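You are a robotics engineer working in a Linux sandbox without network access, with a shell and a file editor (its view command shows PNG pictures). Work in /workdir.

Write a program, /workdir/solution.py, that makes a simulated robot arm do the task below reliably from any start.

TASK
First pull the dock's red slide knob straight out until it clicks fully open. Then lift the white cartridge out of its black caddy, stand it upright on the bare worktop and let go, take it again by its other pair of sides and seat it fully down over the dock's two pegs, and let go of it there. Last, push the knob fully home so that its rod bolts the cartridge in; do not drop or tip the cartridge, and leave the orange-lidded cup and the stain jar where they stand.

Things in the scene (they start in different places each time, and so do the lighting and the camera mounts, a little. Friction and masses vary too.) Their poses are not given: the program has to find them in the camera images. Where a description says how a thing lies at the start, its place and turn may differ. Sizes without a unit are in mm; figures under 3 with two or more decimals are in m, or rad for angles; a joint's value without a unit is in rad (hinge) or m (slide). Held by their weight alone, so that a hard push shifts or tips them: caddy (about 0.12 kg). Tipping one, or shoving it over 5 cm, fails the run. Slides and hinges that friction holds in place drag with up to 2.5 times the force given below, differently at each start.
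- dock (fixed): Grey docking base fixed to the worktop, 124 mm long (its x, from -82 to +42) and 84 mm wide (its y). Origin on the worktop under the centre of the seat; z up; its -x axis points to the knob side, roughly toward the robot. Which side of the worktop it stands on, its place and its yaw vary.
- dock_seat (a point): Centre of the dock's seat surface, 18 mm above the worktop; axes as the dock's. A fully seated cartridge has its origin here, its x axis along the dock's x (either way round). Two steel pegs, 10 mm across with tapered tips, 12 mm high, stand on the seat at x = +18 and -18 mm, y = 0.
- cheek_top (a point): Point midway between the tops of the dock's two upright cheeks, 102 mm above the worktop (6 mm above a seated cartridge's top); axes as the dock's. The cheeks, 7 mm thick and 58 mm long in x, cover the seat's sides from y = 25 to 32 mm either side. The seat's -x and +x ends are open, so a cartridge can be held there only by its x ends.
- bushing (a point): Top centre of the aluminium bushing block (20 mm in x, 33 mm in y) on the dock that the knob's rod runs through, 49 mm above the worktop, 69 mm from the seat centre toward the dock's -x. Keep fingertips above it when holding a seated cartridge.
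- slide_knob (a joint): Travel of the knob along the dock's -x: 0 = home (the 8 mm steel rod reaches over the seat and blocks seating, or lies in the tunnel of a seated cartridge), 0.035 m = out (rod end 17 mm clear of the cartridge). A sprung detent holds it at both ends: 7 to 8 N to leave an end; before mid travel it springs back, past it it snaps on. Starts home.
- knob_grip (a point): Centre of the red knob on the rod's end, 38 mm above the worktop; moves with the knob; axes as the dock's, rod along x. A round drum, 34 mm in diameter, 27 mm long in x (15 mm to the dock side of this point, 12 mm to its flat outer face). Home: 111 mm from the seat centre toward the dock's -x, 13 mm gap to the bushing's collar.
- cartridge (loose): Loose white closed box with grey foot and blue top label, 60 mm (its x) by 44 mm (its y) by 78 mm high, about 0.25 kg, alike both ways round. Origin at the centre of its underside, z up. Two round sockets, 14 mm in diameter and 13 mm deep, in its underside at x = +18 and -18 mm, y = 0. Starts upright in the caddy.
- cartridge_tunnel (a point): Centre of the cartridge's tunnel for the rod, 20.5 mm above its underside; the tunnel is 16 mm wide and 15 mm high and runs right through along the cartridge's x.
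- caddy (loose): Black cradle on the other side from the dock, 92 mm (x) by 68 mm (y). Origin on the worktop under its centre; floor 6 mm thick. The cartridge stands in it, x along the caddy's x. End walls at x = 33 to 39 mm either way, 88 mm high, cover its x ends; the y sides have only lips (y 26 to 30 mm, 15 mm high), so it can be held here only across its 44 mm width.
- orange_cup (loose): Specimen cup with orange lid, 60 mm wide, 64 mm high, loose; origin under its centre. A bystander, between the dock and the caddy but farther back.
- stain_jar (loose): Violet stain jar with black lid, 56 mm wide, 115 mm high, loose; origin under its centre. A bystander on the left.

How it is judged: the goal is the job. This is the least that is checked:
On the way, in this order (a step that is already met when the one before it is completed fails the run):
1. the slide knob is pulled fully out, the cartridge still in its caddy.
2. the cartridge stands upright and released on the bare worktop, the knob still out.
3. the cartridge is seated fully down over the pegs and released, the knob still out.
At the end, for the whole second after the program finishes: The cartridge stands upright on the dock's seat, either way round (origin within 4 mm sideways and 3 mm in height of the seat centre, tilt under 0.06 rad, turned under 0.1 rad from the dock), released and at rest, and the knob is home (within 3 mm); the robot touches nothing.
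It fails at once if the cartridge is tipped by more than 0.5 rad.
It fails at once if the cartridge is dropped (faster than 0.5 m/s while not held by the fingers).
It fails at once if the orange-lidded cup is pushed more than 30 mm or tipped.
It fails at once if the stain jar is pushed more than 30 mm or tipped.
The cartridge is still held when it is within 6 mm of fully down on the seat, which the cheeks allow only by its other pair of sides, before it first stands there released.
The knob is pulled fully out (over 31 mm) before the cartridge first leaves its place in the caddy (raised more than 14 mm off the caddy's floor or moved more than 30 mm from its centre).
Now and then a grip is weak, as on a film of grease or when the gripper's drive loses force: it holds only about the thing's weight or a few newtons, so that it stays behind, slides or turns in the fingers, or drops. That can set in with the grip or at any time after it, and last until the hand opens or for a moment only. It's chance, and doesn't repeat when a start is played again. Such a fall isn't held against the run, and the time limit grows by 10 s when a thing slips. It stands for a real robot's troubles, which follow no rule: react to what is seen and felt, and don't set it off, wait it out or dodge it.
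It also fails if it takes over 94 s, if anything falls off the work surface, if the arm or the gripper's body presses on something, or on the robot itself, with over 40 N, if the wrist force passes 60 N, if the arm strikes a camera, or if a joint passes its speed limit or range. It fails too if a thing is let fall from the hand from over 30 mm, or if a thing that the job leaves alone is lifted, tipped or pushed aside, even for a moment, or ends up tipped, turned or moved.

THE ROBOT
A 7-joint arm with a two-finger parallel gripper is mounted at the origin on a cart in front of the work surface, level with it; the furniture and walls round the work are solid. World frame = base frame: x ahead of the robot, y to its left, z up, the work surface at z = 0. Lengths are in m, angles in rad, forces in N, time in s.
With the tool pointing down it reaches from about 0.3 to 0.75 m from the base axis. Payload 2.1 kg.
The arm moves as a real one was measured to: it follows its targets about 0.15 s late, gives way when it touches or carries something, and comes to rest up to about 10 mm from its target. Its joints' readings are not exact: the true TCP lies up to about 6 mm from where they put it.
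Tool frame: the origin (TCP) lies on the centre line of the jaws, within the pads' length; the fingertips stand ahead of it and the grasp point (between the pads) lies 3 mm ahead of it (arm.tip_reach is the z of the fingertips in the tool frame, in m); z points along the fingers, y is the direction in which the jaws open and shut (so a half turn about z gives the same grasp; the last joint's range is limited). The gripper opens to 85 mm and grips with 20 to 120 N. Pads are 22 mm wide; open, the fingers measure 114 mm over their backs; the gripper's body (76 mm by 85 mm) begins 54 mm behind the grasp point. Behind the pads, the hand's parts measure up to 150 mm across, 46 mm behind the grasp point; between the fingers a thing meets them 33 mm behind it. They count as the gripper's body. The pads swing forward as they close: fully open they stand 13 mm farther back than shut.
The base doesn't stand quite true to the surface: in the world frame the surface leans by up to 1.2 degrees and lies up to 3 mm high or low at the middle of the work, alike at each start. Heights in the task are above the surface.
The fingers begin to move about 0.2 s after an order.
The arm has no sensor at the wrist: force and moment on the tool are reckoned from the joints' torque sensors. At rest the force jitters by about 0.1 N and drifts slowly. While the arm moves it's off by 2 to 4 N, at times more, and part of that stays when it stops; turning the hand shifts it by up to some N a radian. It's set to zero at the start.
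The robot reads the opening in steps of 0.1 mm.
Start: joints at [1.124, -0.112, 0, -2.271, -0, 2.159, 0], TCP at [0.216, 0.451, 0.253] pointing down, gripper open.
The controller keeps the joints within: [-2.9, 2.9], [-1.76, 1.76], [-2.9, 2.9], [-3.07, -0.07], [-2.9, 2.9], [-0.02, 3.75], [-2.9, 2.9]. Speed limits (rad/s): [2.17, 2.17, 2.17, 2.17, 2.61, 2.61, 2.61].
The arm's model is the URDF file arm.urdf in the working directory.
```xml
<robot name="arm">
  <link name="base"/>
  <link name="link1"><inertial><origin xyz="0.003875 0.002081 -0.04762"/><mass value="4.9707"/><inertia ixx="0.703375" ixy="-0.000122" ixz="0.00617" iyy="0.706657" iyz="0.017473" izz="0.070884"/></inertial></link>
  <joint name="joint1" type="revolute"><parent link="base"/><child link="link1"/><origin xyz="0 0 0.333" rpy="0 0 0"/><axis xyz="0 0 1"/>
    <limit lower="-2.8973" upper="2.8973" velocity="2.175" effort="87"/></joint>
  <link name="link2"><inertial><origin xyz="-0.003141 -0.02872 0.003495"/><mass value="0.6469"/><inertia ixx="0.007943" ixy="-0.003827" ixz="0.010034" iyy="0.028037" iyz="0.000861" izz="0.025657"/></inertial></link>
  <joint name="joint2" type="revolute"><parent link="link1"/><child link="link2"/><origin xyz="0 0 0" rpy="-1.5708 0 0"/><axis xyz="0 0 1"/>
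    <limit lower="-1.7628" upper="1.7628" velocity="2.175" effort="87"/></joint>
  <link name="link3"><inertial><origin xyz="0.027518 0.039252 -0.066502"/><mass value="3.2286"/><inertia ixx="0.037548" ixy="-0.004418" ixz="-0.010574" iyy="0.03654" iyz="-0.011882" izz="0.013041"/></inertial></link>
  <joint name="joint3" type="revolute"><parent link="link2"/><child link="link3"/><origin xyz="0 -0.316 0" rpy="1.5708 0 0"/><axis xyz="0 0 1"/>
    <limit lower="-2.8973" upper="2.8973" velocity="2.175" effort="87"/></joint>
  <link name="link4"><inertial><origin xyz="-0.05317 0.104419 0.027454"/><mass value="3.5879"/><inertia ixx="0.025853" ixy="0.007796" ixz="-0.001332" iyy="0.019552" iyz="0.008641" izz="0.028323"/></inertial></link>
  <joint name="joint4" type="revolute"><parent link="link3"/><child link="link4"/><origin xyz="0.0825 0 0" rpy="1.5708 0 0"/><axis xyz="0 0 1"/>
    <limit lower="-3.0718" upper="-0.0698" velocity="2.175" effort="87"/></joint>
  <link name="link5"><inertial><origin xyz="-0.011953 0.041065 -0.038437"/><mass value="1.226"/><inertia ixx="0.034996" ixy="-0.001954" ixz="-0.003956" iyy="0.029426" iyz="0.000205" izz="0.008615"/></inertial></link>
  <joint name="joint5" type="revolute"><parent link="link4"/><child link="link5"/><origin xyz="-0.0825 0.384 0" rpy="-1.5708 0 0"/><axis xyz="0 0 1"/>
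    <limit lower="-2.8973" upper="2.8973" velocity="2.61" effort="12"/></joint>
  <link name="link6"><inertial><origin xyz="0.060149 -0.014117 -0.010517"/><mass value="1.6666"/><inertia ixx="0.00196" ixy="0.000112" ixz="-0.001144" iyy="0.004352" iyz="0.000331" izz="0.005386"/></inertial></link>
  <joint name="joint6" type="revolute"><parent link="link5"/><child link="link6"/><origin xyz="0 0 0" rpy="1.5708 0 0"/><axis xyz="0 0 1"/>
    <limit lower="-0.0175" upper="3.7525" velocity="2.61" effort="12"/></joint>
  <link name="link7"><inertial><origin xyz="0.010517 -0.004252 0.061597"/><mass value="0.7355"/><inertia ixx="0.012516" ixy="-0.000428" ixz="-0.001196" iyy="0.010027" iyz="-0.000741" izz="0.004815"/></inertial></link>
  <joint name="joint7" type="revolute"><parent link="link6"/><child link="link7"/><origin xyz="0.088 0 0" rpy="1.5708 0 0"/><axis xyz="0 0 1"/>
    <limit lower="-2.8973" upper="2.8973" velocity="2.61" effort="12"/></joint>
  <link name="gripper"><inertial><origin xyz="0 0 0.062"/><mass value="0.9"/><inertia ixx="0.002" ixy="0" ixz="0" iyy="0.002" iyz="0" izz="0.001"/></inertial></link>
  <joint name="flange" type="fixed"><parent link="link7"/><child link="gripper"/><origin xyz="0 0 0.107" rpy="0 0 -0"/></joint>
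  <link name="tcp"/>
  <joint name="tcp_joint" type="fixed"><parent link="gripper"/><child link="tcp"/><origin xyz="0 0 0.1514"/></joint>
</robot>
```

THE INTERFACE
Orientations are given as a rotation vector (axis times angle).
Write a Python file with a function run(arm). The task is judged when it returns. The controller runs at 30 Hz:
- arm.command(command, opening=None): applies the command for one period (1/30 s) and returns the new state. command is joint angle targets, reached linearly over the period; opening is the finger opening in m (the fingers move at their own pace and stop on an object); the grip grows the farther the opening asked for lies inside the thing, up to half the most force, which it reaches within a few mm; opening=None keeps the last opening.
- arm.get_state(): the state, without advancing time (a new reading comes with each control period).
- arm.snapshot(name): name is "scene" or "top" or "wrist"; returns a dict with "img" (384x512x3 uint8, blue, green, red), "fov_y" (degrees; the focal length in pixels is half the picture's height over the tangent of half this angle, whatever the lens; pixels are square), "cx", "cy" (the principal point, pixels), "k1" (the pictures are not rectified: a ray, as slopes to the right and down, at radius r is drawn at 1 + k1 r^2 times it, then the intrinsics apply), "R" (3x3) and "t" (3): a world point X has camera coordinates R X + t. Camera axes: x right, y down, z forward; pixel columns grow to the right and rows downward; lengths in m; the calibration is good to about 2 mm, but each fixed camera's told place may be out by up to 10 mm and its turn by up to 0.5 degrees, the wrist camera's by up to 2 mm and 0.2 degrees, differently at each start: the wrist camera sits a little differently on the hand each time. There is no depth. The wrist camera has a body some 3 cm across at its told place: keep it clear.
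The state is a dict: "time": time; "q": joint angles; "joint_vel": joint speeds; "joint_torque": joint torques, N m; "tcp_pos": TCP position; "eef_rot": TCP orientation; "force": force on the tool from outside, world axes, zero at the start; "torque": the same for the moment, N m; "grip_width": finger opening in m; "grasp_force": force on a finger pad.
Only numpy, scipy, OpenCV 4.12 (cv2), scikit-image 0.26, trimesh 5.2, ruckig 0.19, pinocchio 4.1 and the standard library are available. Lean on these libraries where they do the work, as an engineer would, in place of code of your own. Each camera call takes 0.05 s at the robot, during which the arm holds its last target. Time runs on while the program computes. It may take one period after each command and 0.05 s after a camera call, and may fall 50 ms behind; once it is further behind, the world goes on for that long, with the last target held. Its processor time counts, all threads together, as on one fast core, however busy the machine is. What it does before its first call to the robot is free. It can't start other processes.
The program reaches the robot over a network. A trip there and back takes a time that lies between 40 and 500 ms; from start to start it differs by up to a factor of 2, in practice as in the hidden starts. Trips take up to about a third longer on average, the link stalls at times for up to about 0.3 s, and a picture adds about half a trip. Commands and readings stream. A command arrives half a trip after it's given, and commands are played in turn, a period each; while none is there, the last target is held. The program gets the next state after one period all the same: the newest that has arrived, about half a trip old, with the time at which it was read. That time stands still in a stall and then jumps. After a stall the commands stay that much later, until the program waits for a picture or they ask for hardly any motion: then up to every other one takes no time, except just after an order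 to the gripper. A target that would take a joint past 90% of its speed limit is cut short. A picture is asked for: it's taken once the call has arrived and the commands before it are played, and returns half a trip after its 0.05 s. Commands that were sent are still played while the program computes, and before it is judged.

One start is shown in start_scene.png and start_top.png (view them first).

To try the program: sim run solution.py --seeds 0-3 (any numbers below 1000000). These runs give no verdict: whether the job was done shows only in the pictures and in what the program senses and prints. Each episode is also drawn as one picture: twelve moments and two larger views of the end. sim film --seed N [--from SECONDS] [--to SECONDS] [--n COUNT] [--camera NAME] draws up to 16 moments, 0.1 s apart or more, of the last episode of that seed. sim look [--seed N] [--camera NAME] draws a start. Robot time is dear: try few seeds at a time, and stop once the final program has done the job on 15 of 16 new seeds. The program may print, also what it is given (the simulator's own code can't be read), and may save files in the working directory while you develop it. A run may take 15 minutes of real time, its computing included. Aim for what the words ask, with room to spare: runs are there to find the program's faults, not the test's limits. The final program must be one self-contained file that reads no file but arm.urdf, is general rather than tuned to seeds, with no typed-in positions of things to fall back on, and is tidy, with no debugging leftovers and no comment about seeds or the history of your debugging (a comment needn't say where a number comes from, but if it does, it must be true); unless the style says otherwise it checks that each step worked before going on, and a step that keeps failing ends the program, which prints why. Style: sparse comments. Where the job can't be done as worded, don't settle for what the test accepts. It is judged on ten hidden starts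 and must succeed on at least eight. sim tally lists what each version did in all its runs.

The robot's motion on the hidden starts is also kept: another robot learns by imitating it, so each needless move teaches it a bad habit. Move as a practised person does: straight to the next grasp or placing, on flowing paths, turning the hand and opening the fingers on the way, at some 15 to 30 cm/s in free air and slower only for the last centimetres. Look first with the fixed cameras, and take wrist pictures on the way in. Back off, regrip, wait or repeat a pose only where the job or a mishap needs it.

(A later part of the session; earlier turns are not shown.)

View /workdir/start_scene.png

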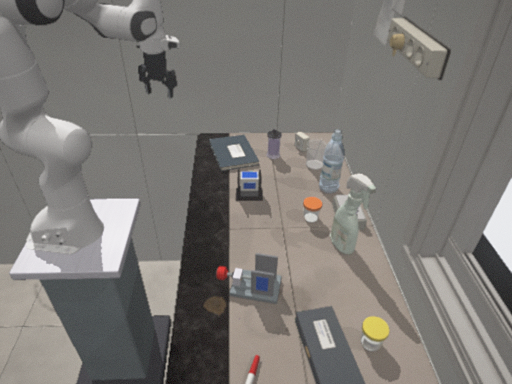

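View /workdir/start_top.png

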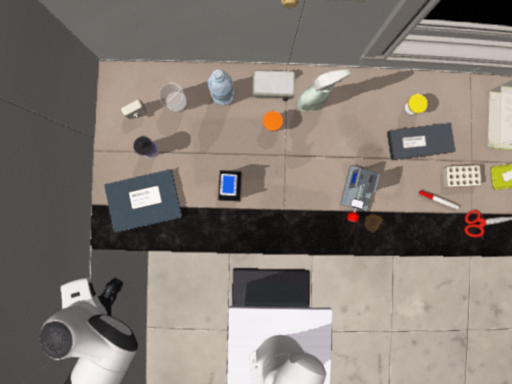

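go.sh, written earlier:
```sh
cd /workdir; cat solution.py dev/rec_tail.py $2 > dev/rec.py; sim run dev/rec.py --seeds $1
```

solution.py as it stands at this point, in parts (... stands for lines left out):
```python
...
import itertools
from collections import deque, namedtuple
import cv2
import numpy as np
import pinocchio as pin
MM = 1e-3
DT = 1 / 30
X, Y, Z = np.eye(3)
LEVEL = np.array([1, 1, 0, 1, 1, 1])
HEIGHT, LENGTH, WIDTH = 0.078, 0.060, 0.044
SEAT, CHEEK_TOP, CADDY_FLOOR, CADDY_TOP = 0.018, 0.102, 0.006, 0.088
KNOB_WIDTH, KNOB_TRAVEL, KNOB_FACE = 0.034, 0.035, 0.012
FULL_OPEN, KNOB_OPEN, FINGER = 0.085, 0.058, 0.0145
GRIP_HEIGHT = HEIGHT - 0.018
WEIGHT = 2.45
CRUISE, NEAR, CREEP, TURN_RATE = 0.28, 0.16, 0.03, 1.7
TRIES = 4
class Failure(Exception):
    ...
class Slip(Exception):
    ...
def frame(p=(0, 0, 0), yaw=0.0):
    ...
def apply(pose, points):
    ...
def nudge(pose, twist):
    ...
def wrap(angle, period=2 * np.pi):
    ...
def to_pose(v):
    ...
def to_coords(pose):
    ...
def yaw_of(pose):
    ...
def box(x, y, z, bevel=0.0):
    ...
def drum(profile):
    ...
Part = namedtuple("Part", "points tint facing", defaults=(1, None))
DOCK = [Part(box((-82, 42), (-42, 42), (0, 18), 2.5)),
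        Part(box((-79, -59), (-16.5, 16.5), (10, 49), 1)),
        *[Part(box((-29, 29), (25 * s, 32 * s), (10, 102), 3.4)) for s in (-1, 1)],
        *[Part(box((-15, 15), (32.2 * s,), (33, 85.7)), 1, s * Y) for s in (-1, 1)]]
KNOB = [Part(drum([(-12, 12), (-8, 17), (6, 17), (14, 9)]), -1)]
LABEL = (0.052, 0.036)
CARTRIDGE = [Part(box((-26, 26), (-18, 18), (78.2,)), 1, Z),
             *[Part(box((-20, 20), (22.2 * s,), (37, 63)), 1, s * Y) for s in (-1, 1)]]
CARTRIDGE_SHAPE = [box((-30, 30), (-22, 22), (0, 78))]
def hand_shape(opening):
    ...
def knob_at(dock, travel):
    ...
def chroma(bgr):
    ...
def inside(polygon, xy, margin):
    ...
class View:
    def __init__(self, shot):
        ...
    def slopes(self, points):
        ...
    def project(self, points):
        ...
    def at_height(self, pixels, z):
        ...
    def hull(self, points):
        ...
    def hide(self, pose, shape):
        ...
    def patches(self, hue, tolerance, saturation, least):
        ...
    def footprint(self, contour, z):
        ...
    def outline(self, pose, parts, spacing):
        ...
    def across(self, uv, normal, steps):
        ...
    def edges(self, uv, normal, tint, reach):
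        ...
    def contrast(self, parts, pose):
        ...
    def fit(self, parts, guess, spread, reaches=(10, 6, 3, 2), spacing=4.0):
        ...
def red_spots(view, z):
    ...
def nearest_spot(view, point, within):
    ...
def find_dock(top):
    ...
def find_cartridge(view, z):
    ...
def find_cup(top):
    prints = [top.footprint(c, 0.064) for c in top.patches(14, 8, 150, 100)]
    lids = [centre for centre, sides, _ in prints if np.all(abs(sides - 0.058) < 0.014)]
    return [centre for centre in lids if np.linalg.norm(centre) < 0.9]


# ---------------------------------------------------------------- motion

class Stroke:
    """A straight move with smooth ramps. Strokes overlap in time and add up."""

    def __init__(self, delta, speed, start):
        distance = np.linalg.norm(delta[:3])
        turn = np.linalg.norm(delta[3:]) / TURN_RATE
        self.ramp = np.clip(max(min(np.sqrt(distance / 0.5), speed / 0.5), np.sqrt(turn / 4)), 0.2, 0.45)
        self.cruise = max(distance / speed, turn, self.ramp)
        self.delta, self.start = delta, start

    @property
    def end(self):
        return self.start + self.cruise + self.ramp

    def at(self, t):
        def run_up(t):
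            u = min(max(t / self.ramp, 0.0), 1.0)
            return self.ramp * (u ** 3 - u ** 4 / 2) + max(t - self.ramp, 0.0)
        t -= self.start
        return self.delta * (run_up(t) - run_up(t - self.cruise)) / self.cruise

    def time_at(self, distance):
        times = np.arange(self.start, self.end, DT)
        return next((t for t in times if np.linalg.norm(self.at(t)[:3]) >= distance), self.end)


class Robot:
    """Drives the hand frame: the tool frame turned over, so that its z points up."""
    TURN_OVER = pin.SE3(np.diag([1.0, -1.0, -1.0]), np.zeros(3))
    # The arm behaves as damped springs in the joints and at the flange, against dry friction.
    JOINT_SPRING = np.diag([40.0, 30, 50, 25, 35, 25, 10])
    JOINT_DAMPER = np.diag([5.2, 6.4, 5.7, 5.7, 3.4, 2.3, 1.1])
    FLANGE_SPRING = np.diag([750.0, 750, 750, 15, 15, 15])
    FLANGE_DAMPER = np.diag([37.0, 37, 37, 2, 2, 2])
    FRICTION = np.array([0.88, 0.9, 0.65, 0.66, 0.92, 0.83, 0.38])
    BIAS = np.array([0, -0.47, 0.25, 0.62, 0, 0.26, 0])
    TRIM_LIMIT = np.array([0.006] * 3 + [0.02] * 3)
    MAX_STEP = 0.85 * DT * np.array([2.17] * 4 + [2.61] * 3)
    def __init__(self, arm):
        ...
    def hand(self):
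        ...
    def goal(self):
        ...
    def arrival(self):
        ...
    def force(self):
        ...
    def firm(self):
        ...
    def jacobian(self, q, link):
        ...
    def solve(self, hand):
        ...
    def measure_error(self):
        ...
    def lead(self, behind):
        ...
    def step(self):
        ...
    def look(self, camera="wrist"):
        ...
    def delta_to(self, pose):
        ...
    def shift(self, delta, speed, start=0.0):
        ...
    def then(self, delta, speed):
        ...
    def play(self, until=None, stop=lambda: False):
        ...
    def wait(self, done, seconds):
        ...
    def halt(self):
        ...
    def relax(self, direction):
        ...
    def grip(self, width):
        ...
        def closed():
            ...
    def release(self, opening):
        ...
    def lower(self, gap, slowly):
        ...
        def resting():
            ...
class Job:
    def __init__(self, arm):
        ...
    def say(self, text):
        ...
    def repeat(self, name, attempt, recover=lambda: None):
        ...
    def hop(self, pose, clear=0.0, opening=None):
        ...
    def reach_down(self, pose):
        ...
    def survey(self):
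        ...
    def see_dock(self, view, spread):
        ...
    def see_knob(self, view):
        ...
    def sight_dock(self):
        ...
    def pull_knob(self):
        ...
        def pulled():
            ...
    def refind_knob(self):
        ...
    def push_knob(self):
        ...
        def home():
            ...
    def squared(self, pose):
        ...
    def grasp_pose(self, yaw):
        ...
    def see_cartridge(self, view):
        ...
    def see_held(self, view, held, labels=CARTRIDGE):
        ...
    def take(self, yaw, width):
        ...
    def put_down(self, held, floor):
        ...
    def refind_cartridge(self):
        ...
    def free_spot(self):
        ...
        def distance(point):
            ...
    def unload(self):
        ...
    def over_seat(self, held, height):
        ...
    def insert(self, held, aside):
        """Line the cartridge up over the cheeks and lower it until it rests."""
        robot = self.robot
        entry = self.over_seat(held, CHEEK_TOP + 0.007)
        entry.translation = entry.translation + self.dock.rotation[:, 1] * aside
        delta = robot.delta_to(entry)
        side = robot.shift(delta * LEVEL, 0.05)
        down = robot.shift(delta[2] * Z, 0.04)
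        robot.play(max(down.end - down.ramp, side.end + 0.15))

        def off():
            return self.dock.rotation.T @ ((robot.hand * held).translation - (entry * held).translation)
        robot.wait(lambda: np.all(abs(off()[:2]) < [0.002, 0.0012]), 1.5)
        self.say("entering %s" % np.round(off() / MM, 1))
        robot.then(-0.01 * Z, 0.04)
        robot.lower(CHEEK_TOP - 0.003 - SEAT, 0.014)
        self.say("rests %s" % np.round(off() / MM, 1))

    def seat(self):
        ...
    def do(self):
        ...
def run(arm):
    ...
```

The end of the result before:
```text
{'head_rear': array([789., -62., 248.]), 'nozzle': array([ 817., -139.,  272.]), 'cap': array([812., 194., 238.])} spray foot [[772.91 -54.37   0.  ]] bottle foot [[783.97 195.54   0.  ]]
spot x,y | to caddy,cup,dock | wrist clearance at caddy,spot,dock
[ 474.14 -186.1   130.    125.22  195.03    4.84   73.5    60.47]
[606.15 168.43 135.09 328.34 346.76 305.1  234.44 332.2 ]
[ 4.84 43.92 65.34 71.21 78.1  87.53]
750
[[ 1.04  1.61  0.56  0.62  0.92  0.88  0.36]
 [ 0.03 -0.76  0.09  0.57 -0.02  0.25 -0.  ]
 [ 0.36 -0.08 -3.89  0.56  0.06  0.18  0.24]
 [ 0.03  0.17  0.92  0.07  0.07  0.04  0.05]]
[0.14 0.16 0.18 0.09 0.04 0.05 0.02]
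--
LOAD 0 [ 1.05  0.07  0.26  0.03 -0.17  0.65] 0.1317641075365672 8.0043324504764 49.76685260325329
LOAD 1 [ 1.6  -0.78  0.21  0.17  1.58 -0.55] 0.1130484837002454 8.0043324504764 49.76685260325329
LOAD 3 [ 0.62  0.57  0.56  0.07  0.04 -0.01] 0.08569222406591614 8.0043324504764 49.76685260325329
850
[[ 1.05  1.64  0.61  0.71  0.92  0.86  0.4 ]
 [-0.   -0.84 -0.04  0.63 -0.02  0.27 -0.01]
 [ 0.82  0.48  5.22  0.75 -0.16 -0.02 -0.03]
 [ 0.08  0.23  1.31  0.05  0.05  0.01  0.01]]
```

```bash
cd /workdir; sed -i 's/np.array(\[0.88, 0.9, 0.65, 0.66, 0.92, 0.83, 0.38\])/np.array([1.0, 0.9, 0.6, 0.64, 0.92, 0.85, 0.37])/; s/np.array(\[0, -0.47, 0.25, 0.62, 0, 0.26, 0\])/np.array([0, -0.42, 0.1, 0.59, 0, 0.26, 0])/; s/np.diag(\[5.2, 6.4, 5.7, 5.7, 3.4, 2.3, 1.1\])/np.diag([4.7, 6.3, 5.5, 5.6, 3.2, 2.2, 1.2])/; s/\[0.002, 0.0012\]/[0.002, 0.0014]/' solution.py
bash dev/go.sh 2 | grep -v drawn; bash dev/go.sh 10-16 | grep -vE 'drawn|  dock \[|  cart \[|pushed|rests'
```

```text
seed 2: ran (25.42 s, 0.08 s of it while the program computed)
  peaks (forces smoothed over 0.04 s; joint_speed as a share of its limit): {'wrist_N': 11.6, 'joint_speed': 0.67}
  printed:
      2.5 s  dock [666.2, 174.5, 4.6, -14.3, -3.5, -266.6] 0.93
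      5.2 s  knob at 36.8 mm 0.67
      7.7 s  cart [686.0, -181.0, 12.9, -14.4, -3.5, -340.1] 1.00
      9.9 s  held [-1.1, 0.1, -57.7, 3.3, -0.6, -1.2] 0.90
     12.0 s  set down True at -0.1
     14.0 s  cart [597.8, -81.8, 6.0, -14.4, -3.5, -348.1] 1.00
     17.0 s  held [-1.1, 0.2, -58.1, 5.0, -1.7, 1573.2] 0.96
     17.0 s  dock [662.3, 169.7, 4.3, -16.1, -3.3, -267.5] 0.91
     17.8 s  entering [-0.8 -1.4  2.7]
     19.6 s  rests [ -0.3   1.9 -90.3]
     19.9 s  held [-0.7, 0.1, -58.3, 4.0, -4.3, 1571.2] 0.91
     19.9 s  dock [660.9, 171.9, 4.2, -17.8, -3.4, -268.1] 0.91
     19.9 s  at [ 1.5 -0.4  0.3]
     22.9 s  pushed [-140.8   -1.2   51.1]
     24.0 s  dock [664.2, 176.0, 5.4, -17.8, -3.4, -265.5] 0.78
     24.0 s  knob at 0.5 mm 0.77
     24.0 s  done
    data/r_21005602.pkl
1 run
seed 10: ran (26.11 s, 0.07 s of it while the program computed)
  peaks (forces smoothed over 0.04 s; joint_speed as a share of its limit): {'wrist_N': 11.29, 'joint_speed': 0.67}
  printed:
      6.1 s  knob at 36.9 mm 0.67
     10.7 s  held [0.4, -1.6, -58.2, 0.6, 2.8, 1.4] 0.89
     12.9 s  set down True at -0.0
     17.9 s  held [-1.8, -1.5, -58.7, 1.5, 0.3, 1572.0] 0.93
     18.8 s  entering [-0.3 -1.4 -0.6]
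     20.6 s  held [-1.2, -1.6, -58.9, 0.5, -5.2, 1571.9] 0.90
     20.6 s  at [ 0.6 -0.9  0.3]
     24.7 s  knob at 0.3 mm 0.77
     24.7 s  done
    data/r_21053346.pkl
seed 11: ran (25.2 s)
  peaks (forces smoothed over 0.04 s; joint_speed as a share of its limit): {'wrist_N': 14.85, 'joint_speed': 0.67}
  printed:
      5.4 s  knob at 38.6 mm 0.71
     10.0 s  held [-2.0, 0.2, -57.7, 1.8, 0.1, 0.7] 0.90
     12.0 s  set down True at 1.0
     17.0 s  held [-0.7, 0.6, -58.6, 6.8, -3.0, 1576.3] 0.93
     17.7 s  entering [-0.3 -1.4  4.1]
     19.7 s  held [-0.1, 0.7, -58.7, 8.6, -9.5, 1575.9] 0.91
     19.7 s  at [ 1.1 -0.7  0.8]
     23.9 s  knob at 0.5 mm 0.69
     23.9 s  done
    data/r_21056383.pkl
seed 12: ran (26.42 s)
  peaks (forces smoothed over 0.04 s; joint_speed as a share of its limit): {'wrist_N': 15.72, 'joint_speed': 0.67}
  printed:
      6.4 s  knob at 34.7 mm 0.62
     11.2 s  held [-1.3, -0.5, -59.2, 1.7, -3.4, -4.1] 0.89
     13.2 s  set down True at 2.4
     18.4 s  held [-1.2, -0.3, -58.4, 4.2, 11.5, 1572.2] 0.95
     19.1 s  entering [-0.3  1.4  3.6]
     21.0 s  held [-1.3, -0.4, -58.4, 3.5, 12.0, 1572.6] 0.90
     21.0 s  at [-0.6 -0.  -0.6]
     25.1 s  knob at -0.3 mm 0.78
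     25.1 s  done
    data/r_21054577.pkl
seed 13: ran (27.16 s, 0.06 s of it while the program computed)
  peaks (forces smoothed over 0.04 s; joint_speed as a share of its limit): {'wrist_N': 13.96, 'joint_speed': 0.67}
  printed:
      5.9 s  knob at 36.2 mm 0.67
     10.7 s  held [-1.6, 0.5, -59.5, 0.9, 0.5, -2.4] 0.91
     12.9 s  set down True at 1.5
     18.1 s  held [-1.7, 1.1, -60.7, 7.4, 6.5, 1572.9] 0.94
     18.7 s  entering [-0.5 -0.3 11. ]
     20.6 s  held [-1.5, 1.2, -60.7, 8.8, 5.0, 1574.1] 0.90
     20.6 s  at [ 0.8 -0.7  0.2]
     25.8 s  knob at 0.0 mm 0.76
     25.8 s  done
    data/r_21058312.pkl
seed 14: ran (26.07 s, 0.06 s of it while the program computed)
  peaks (forces smoothed over 0.04 s; joint_speed as a share of its limit): {'wrist_N': 16.86, 'joint_speed': 0.67}
  printed:
      6.0 s  knob at 34.8 mm 0.68
     10.9 s  held [-0.8, 0.0, -59.3, 0.2, -0.1, -0.6] 0.90
     12.9 s  set down True at 2.0
     17.8 s  held [-0.3, 0.2, -58.3, 1.7, 4.7, 1571.4] 0.95
     18.4 s  entering [-0.   0.6  9. ]
     20.2 s  held [-0.3, 0.2, -58.2, 0.6, 4.7, 1571.9] 0.90
     20.2 s  at [-0.7 -0.5 -1.1]
     24.8 s  knob at -0.6 mm 0.78
     24.8 s  done
    data/r_21091514.pkl
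seed 15: ran (25.77 s, 0.17 s of it while the program computed)
  peaks (forces smoothed over 0.04 s; joint_speed as a share of its limit): {'wrist_N': 13.82, 'joint_speed': 0.67}
  printed:
      4.9 s  knob at 40.2 mm 0.61
     10.3 s  held [-1.4, -2.0, -56.9, 1.5, -1.2, 1.5] 0.89
     12.5 s  set down True at 1.4
     17.8 s  held [-0.6, -2.2, -58.9, -0.4, -7.3, 1571.9] 0.93
     18.5 s  entering [-0.4 -1.3  3.4]
     20.3 s  held [-0.2, -2.2, -58.9, -0.9, -10.8, 1571.0] 0.89
     20.3 s  at [ 0.8 -0.4  0.7]
     24.4 s  knob at 1.6 mm 0.72
     24.4 s  done
    data/r_21099818.pkl
seed 16: ran (26.23 s)
  peaks (forces smoothed over 0.04 s; joint_speed as a share of its limit): {'wrist_N': 16.7, 'joint_speed': 0.67}
  printed:
      6.2 s  knob at 34.2 mm 0.65
     11.3 s  held [-0.8, -0.7, -59.4, 1.8, 0.5, -0.2] 0.90
     13.4 s  set down True at 1.9
     18.5 s  held [-0.4, -0.7, -58.0, 0.7, 2.0, 1569.8] 0.95
     19.1 s  entering [-0.6  0.4 10.2]
     20.8 s  held [0.2, -0.7, -60.8, -0.0, -7.2, 1571.6] 0.91
     20.8 s  at [-0.7 -1.   0.2]
     24.9 s  knob at -0.3 mm 0.74
     24.9 s  done
    data/r_21109037.pkl
7 run
```

```bash
cd /workdir; cat > dev/fault.py <<'E'
_run2 = run
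def run(arm):
    st = dict(grip=0, was=False, t=None, p=None, done=set(), on=None, prev=1)
    class F:
        def get_state(s): return s.fix(arm.get_state())
        def snapshot(s, n): return arm.snapshot(n)
        def fix(s, x):
            if st['on'] and x['grip_width'] > 0.03: x = dict(x, grasp_force=60.0)
            return x
        def command(s, q, o=None):
            x = arm.get_state(); p = x['tcp_pos']
            kind = {22: 'knob', 32: 'w', 48: 'l'}.get(round(o * 1000))
            if kind != st['prev']: st['p'], st['on'], st['top'] = p.copy(), None, False
            st['prev'] = kind
            d = p - st['p']; lat = np.hypot(*d[:2])
            if d[2] > 0.09: st['top'] = True
            for name, k, start, end in FAULTS:
                if k == kind and name not in st['done'] and not st['on'] and start(d, lat, st):
                    st['done'].add(name); st['on'] = end; st['t'] = x['time']; print('   FAULT', name, x['time'])
            if st['on']:
                if st['on'](d, lat, x['time'] - st['t']): st['on'] = None
                else: o = o + 0.012 + 0.003
            return s.fix(arm.command(q, o))
    _run2(F())
E
mk(){ (cat dev/fault.py; echo "$2") > dev/f_$1.py; }
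mk a "FAULTS=[('knob slides off','knob',lambda d,l,s:True,lambda d,l,t:l>.022),('stays in caddy','w',lambda d,l,s:True,lambda d,l,t:d[2]>.025),('stays on worktop','l',lambda d,l,s:True,lambda d,l,t:d[2]>.02)]"
mk b "FAULTS=[('drop near spot','w',lambda d,l,s:l>.05,lambda d,l,t:t>.3),('drop in dock','l',lambda d,l,s:s['top'] and d[2]<.085,lambda d,l,t:t>.25)]"
mk c "FAULTS=[('drop in transit','l',lambda d,l,s:l>.015,lambda d,l,t:t>.25)]"
cat > dev/f_d.py <<'E'
_ins=Job.insert;N=[0]
def ins(s,h,a):
    N[0]+=1;_ins(s,h,a+(0.005 if N[0]==1 else 0))
Job.insert=ins
E
for x in "17 a" "18 b" "19 c" "20 d"; do set -- $x; bash dev/go.sh $1 dev/f_$2.py | grep -vE '  dock \[|pushed'; done
```

```text
seed 17: ran (36.79 s, 0.06 s of it while the program computed)
  peaks (forces smoothed over 0.04 s; joint_speed as a share of its limit): {'wrist_N': 14.67, 'joint_speed': 0.67}
  printed:
       FAULT knob slides off 3.2667
      5.2 s  knob at 2.6 mm 0.44
      5.2 s  pull the knob out: the knob is not fully out
      5.8 s  knob at 0.7 mm 0.67
      8.9 s  knob at 36.3 mm 0.70
     11.2 s  cart [576.4, -211.0, 14.2, -15.1, -5.9, 92.4] 1.00
       FAULT stays in caddy 11.85
     13.4 s  held [7.1, 1.9, -153.6, -0.0, 101.3, 3.5] 0.60
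     13.4 s  stand the cartridge on the worktop: it slid out of the fingers
     15.2 s  cart [576.1, -211.0, 14.0, -15.1, -5.9, 95.1] 1.00
     17.4 s  held [-0.4, -0.6, -57.4, 2.8, 2.0, 0.0] 0.89
     19.6 s  set down True at 0.1
     21.7 s  cart [585.9, -79.9, 8.0, -15.1, -5.9, 92.5] 1.00
       FAULT stays on worktop 22.0667
     23.6 s  seat the cartridge: it slid out of the fingers
     25.7 s  cart [586.0, -80.0, 8.2, -15.1, -5.9, 91.3] 1.00
     28.5 s  held [-0.3, -0.6, -59.9, 1.8, -7.3, 1571.3] 0.93
     29.1 s  entering [-0.7 -1.2  9.6]
     30.9 s  rests [ -0.1   2.2 -90.6]
     31.2 s  held [0.1, -0.5, -59.9, 3.7, -11.1, 1570.8] 0.89
     31.2 s  at [ 1.4 -0.8  0.4]
     35.4 s  knob at 0.0 mm 0.80
     35.4 s  done
    data/r_21214923.pkl
seed 17 drawn, picture: /workdir/pics/film_28_17.png
1 run
seed 18: ran (15.47 s)
  peaks (forces smoothed over 0.04 s; joint_speed as a share of its limit): {'wrist_N': 12.22, 'joint_speed': 0.36}
  printed:
      6.5 s  knob at 35.4 mm 0.66
      8.8 s  cart [555.9, 149.3, 10.2, -20.9, 1.2, 99.0] 1.00
     11.1 s  held [-0.9, -0.0, -58.9, 1.9, -2.3, -2.0] 0.92
       FAULT drop near spot 11.6667
     12.3 s  stand the cartridge on the worktop: it slid out of the fingers
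     14.1 s  stopped: the cartridge is not seen standing upright
    data/r_21250312.pkl
seed 18 drawn, picture: /workdir/pics/film_29_18.png
1 run
seed 19: ran (20.49 s)
  peaks (forces smoothed over 0.04 s; joint_speed as a share of its limit): {'wrist_N': 12.93, 'joint_speed': 0.67}
  printed:
      6.5 s  knob at 35.5 mm 0.67
      8.9 s  cart [662.9, 239.8, 6.4, -16.2, 1.2, 43.8] 1.00
     11.1 s  held [-1.7, -1.5, -57.0, 1.0, -2.3, -2.5] 0.89
     13.2 s  set down True at 4.0
     15.6 s  cart [589.6, 129.6, 4.2, -16.3, 1.3, 30.5] 1.00
       FAULT drop in transit 17.3917
     18.0 s  seat the cartridge: it slid out of the fingers
     19.2 s  stopped: the cartridge is not seen standing upright
    data/r_21294908.pkl
seed 19 drawn, picture: /workdir/pics/film_30_19.png
1 run
seed 20: ran (25.56 s, 0.05 s of it while the program computed)
  peaks (forces smoothed over 0.04 s; joint_speed as a share of its limit): {'wrist_N': 16.48, 'joint_speed': 0.67}
  printed:
      5.5 s  knob at 36.9 mm 0.66
      7.9 s  cart [533.6, -175.4, 13.3, -17.0, -4.6, -251.4] 1.00
     10.1 s  held [-0.9, -0.2, -58.6, -0.2, -2.7, 0.4] 0.92
     12.3 s  set down True at -0.1
     14.3 s  cart [532.2, -45.6, 6.4, -17.0, -4.5, -253.0] 1.00
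     17.1 s  held [-0.9, 0.2, -58.9, 6.4, 1.5, 1571.6] 0.93
     18.0 s  entering [ 0.2 -1.3  1.1]
     19.7 s  rests [ -0.6   0.9 -92.6]
     19.9 s  held [-0.4, 0.3, -58.9, 7.9, -2.6, 1572.0] 0.90
     19.9 s  at [ 0.4  2.5 -0.7]
     24.2 s  knob at 0.4 mm 0.80
     24.2 s  done
    data/r_21341528.pkl
seed 20 drawn, picture: /workdir/pics/film_31_20.png
1 run
```

View /workdir/pics/film_29_18.png

View /workdir/pics/film_30_19.png

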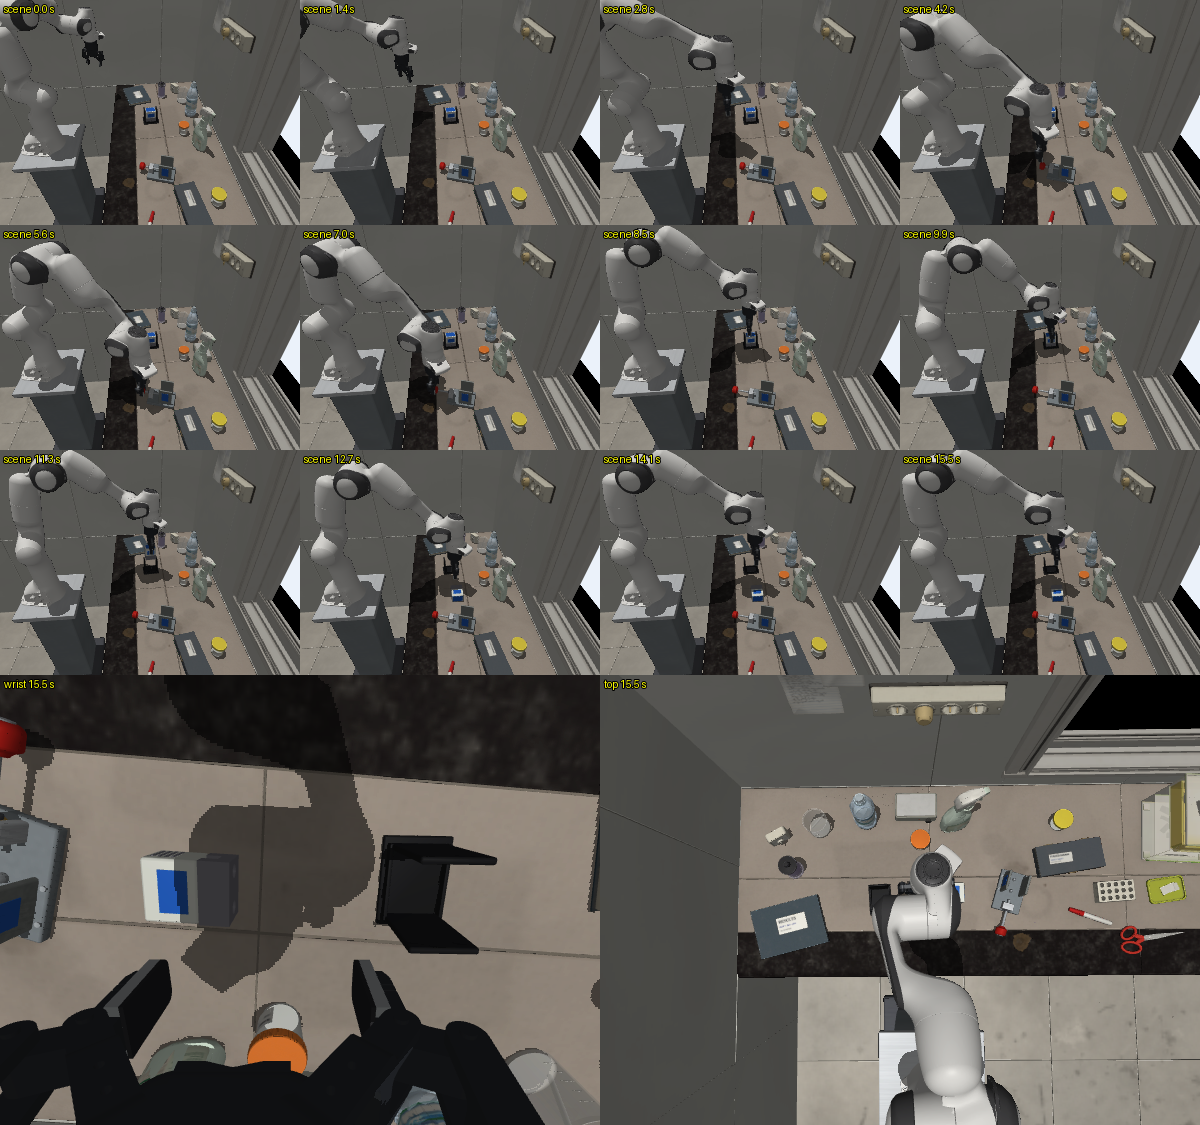

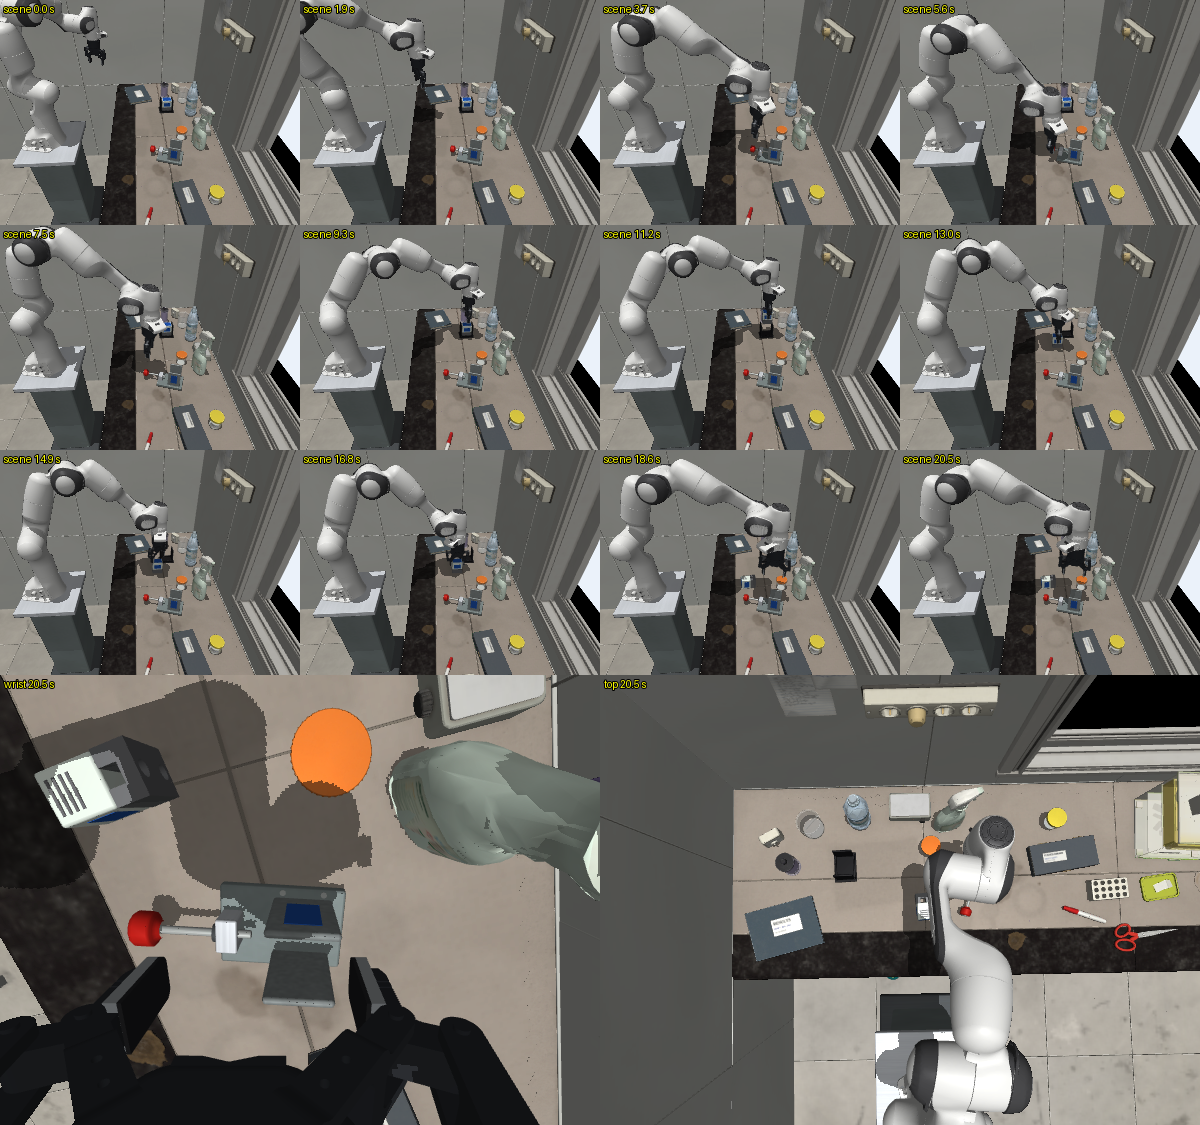

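```bash
cd /workdir; python - <<'E'
import pickle,glob,numpy as np
for f in sorted(glob.glob('data/r_*'))[:-4]:
    log,p,ex=pickle.load(open(f,'rb'));ex=np.array(ex);g=lambda k:np.array([l[1][k] for l in log]);t,gf=g('time'),g('grasp_force');o=(ex[:,18]*1e3).round()
    out=[]
    for k in (22,32,48):
        I=np.where(o==k)[0];I=I[np.argmax(gf[I]>30)+2:]
        if gf[I].min()<50:out.append((k,t[I][gf[I]<50].round(2).tolist(),gf[I].min().round()))
    print(f,out)
E
sed -i 's/0.005 if/-0.008 if/' dev/f_d.py
(cat dev/fault.py; echo "FAULTS=[('drop in dock','l',lambda d,l,s:s['top'] and d[2]<.08,lambda d,l,t:t>.25)]") > dev/f_e.py
for x in "21 d" "22 e"; do set -- $x; bash dev/go.sh $1 dev/f_$2.py | grep -vE '  dock \[|pushed'; done
```

```text
data/r_19648799.pkl []
data/r_20075019.pkl []
data/r_20079085.pkl []
data/r_20194125.pkl []
data/r_20195307.pkl []
data/r_20196464.pkl []
data/r_20225450.pkl []
data/r_20235809.pkl []
data/r_20247072.pkl []
data/r_20250223.pkl [(48, [17.57, 17.6, 17.63], np.float64(25.0))]
data/r_21005602.pkl []
data/r_21053346.pkl []
data/r_21054577.pkl []
data/r_21056383.pkl []
data/r_21058312.pkl []
data/r_21091514.pkl []
data/r_21099818.pkl []
data/r_21109037.pkl [(48, [18.77, 18.8, 18.83, 18.86, 18.87], np.float64(20.0))]
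seed 21: ran (27.08 s, 0.05 s of it while the program computed)
  peaks (forces smoothed over 0.04 s; joint_speed as a share of its limit): {'wrist_N': 29.94, 'joint_speed': 0.67}
  printed:
      5.1 s  knob at 36.8 mm 0.70
      7.7 s  cart [618.9, -184.6, 13.7, -11.0, -2.2, -267.1] 1.00
      9.8 s  held [-0.2, -0.5, -58.7, -0.4, -0.6, -0.3] 0.89
     12.1 s  set down True at -0.9
     14.2 s  cart [568.8, -64.3, 6.6, -11.1, -2.2, -272.2] 1.00
     17.0 s  held [-0.4, -0.0, -58.4, 5.7, -5.7, 1572.1] 0.95
     17.6 s  entering [-0.4 -1.4  9.5]
     18.1 s  rests [-0.3 -0.8 -6.6]
     18.3 s  held [-0.3, -0.1, -58.3, 5.0, -7.1, 1571.6] 0.90
     18.3 s  at [ 0.7 -9.6 85.2]
     18.3 s  the cartridge stops 85 mm above the seat
     19.2 s  held [-0.4, 0.1, -58.3, 7.6, -5.8, 1572.7] 0.95
     19.8 s  entering [-1.1  0.5 -1.3]
     21.4 s  rests [ -0.2   2.3 -89.4]
     21.6 s  held [-0.3, 0.1, -58.3, 7.5, -6.7, 1571.9] 0.90
     21.6 s  at [1.1 0.4 0.8]
     25.7 s  knob at 0.6 mm 0.76
     25.7 s  done
    data/r_21421934.pkl
seed 21 drawn, picture: /workdir/pics/film_32_21.png
1 run
seed 22: ran (25.64 s)
  peaks (forces smoothed over 0.04 s; joint_speed as a share of its limit): {'wrist_N': 15.85, 'joint_speed': 0.67}
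  printed:
      6.7 s  knob at 33.6 mm 0.68
      9.0 s  cart [590.8, 165.0, 8.3, -24.1, 4.2, 291.3] 1.00
     11.2 s  held [-0.2, -0.2, -58.9, -0.7, -2.6, 0.1] 0.89
     13.3 s  set down True at 2.5
     15.3 s  cart [580.3, 33.0, 4.3, -24.1, 4.2, 288.1] 1.00
     17.9 s  held [-0.9, -0.3, -57.8, -0.8, 4.4, 1572.0] 0.95
     18.5 s  entering [-0.4  0.3 11.2]
       FAULT drop in dock 19.075
     19.9 s  rests [  1.8   1.2 -73.6]
     20.1 s  held [-1.7, 0.0, -74.4, 2.8, 9.7, 1570.3] 0.99
     20.1 s  at [ 1.7 -0.7 -0.6]
     24.3 s  knob at 0.4 mm 0.77
     24.3 s  done
    data/r_21470839.pkl
seed 22 drawn, picture: /workdir/pics/film_33_22.png
1 run
```

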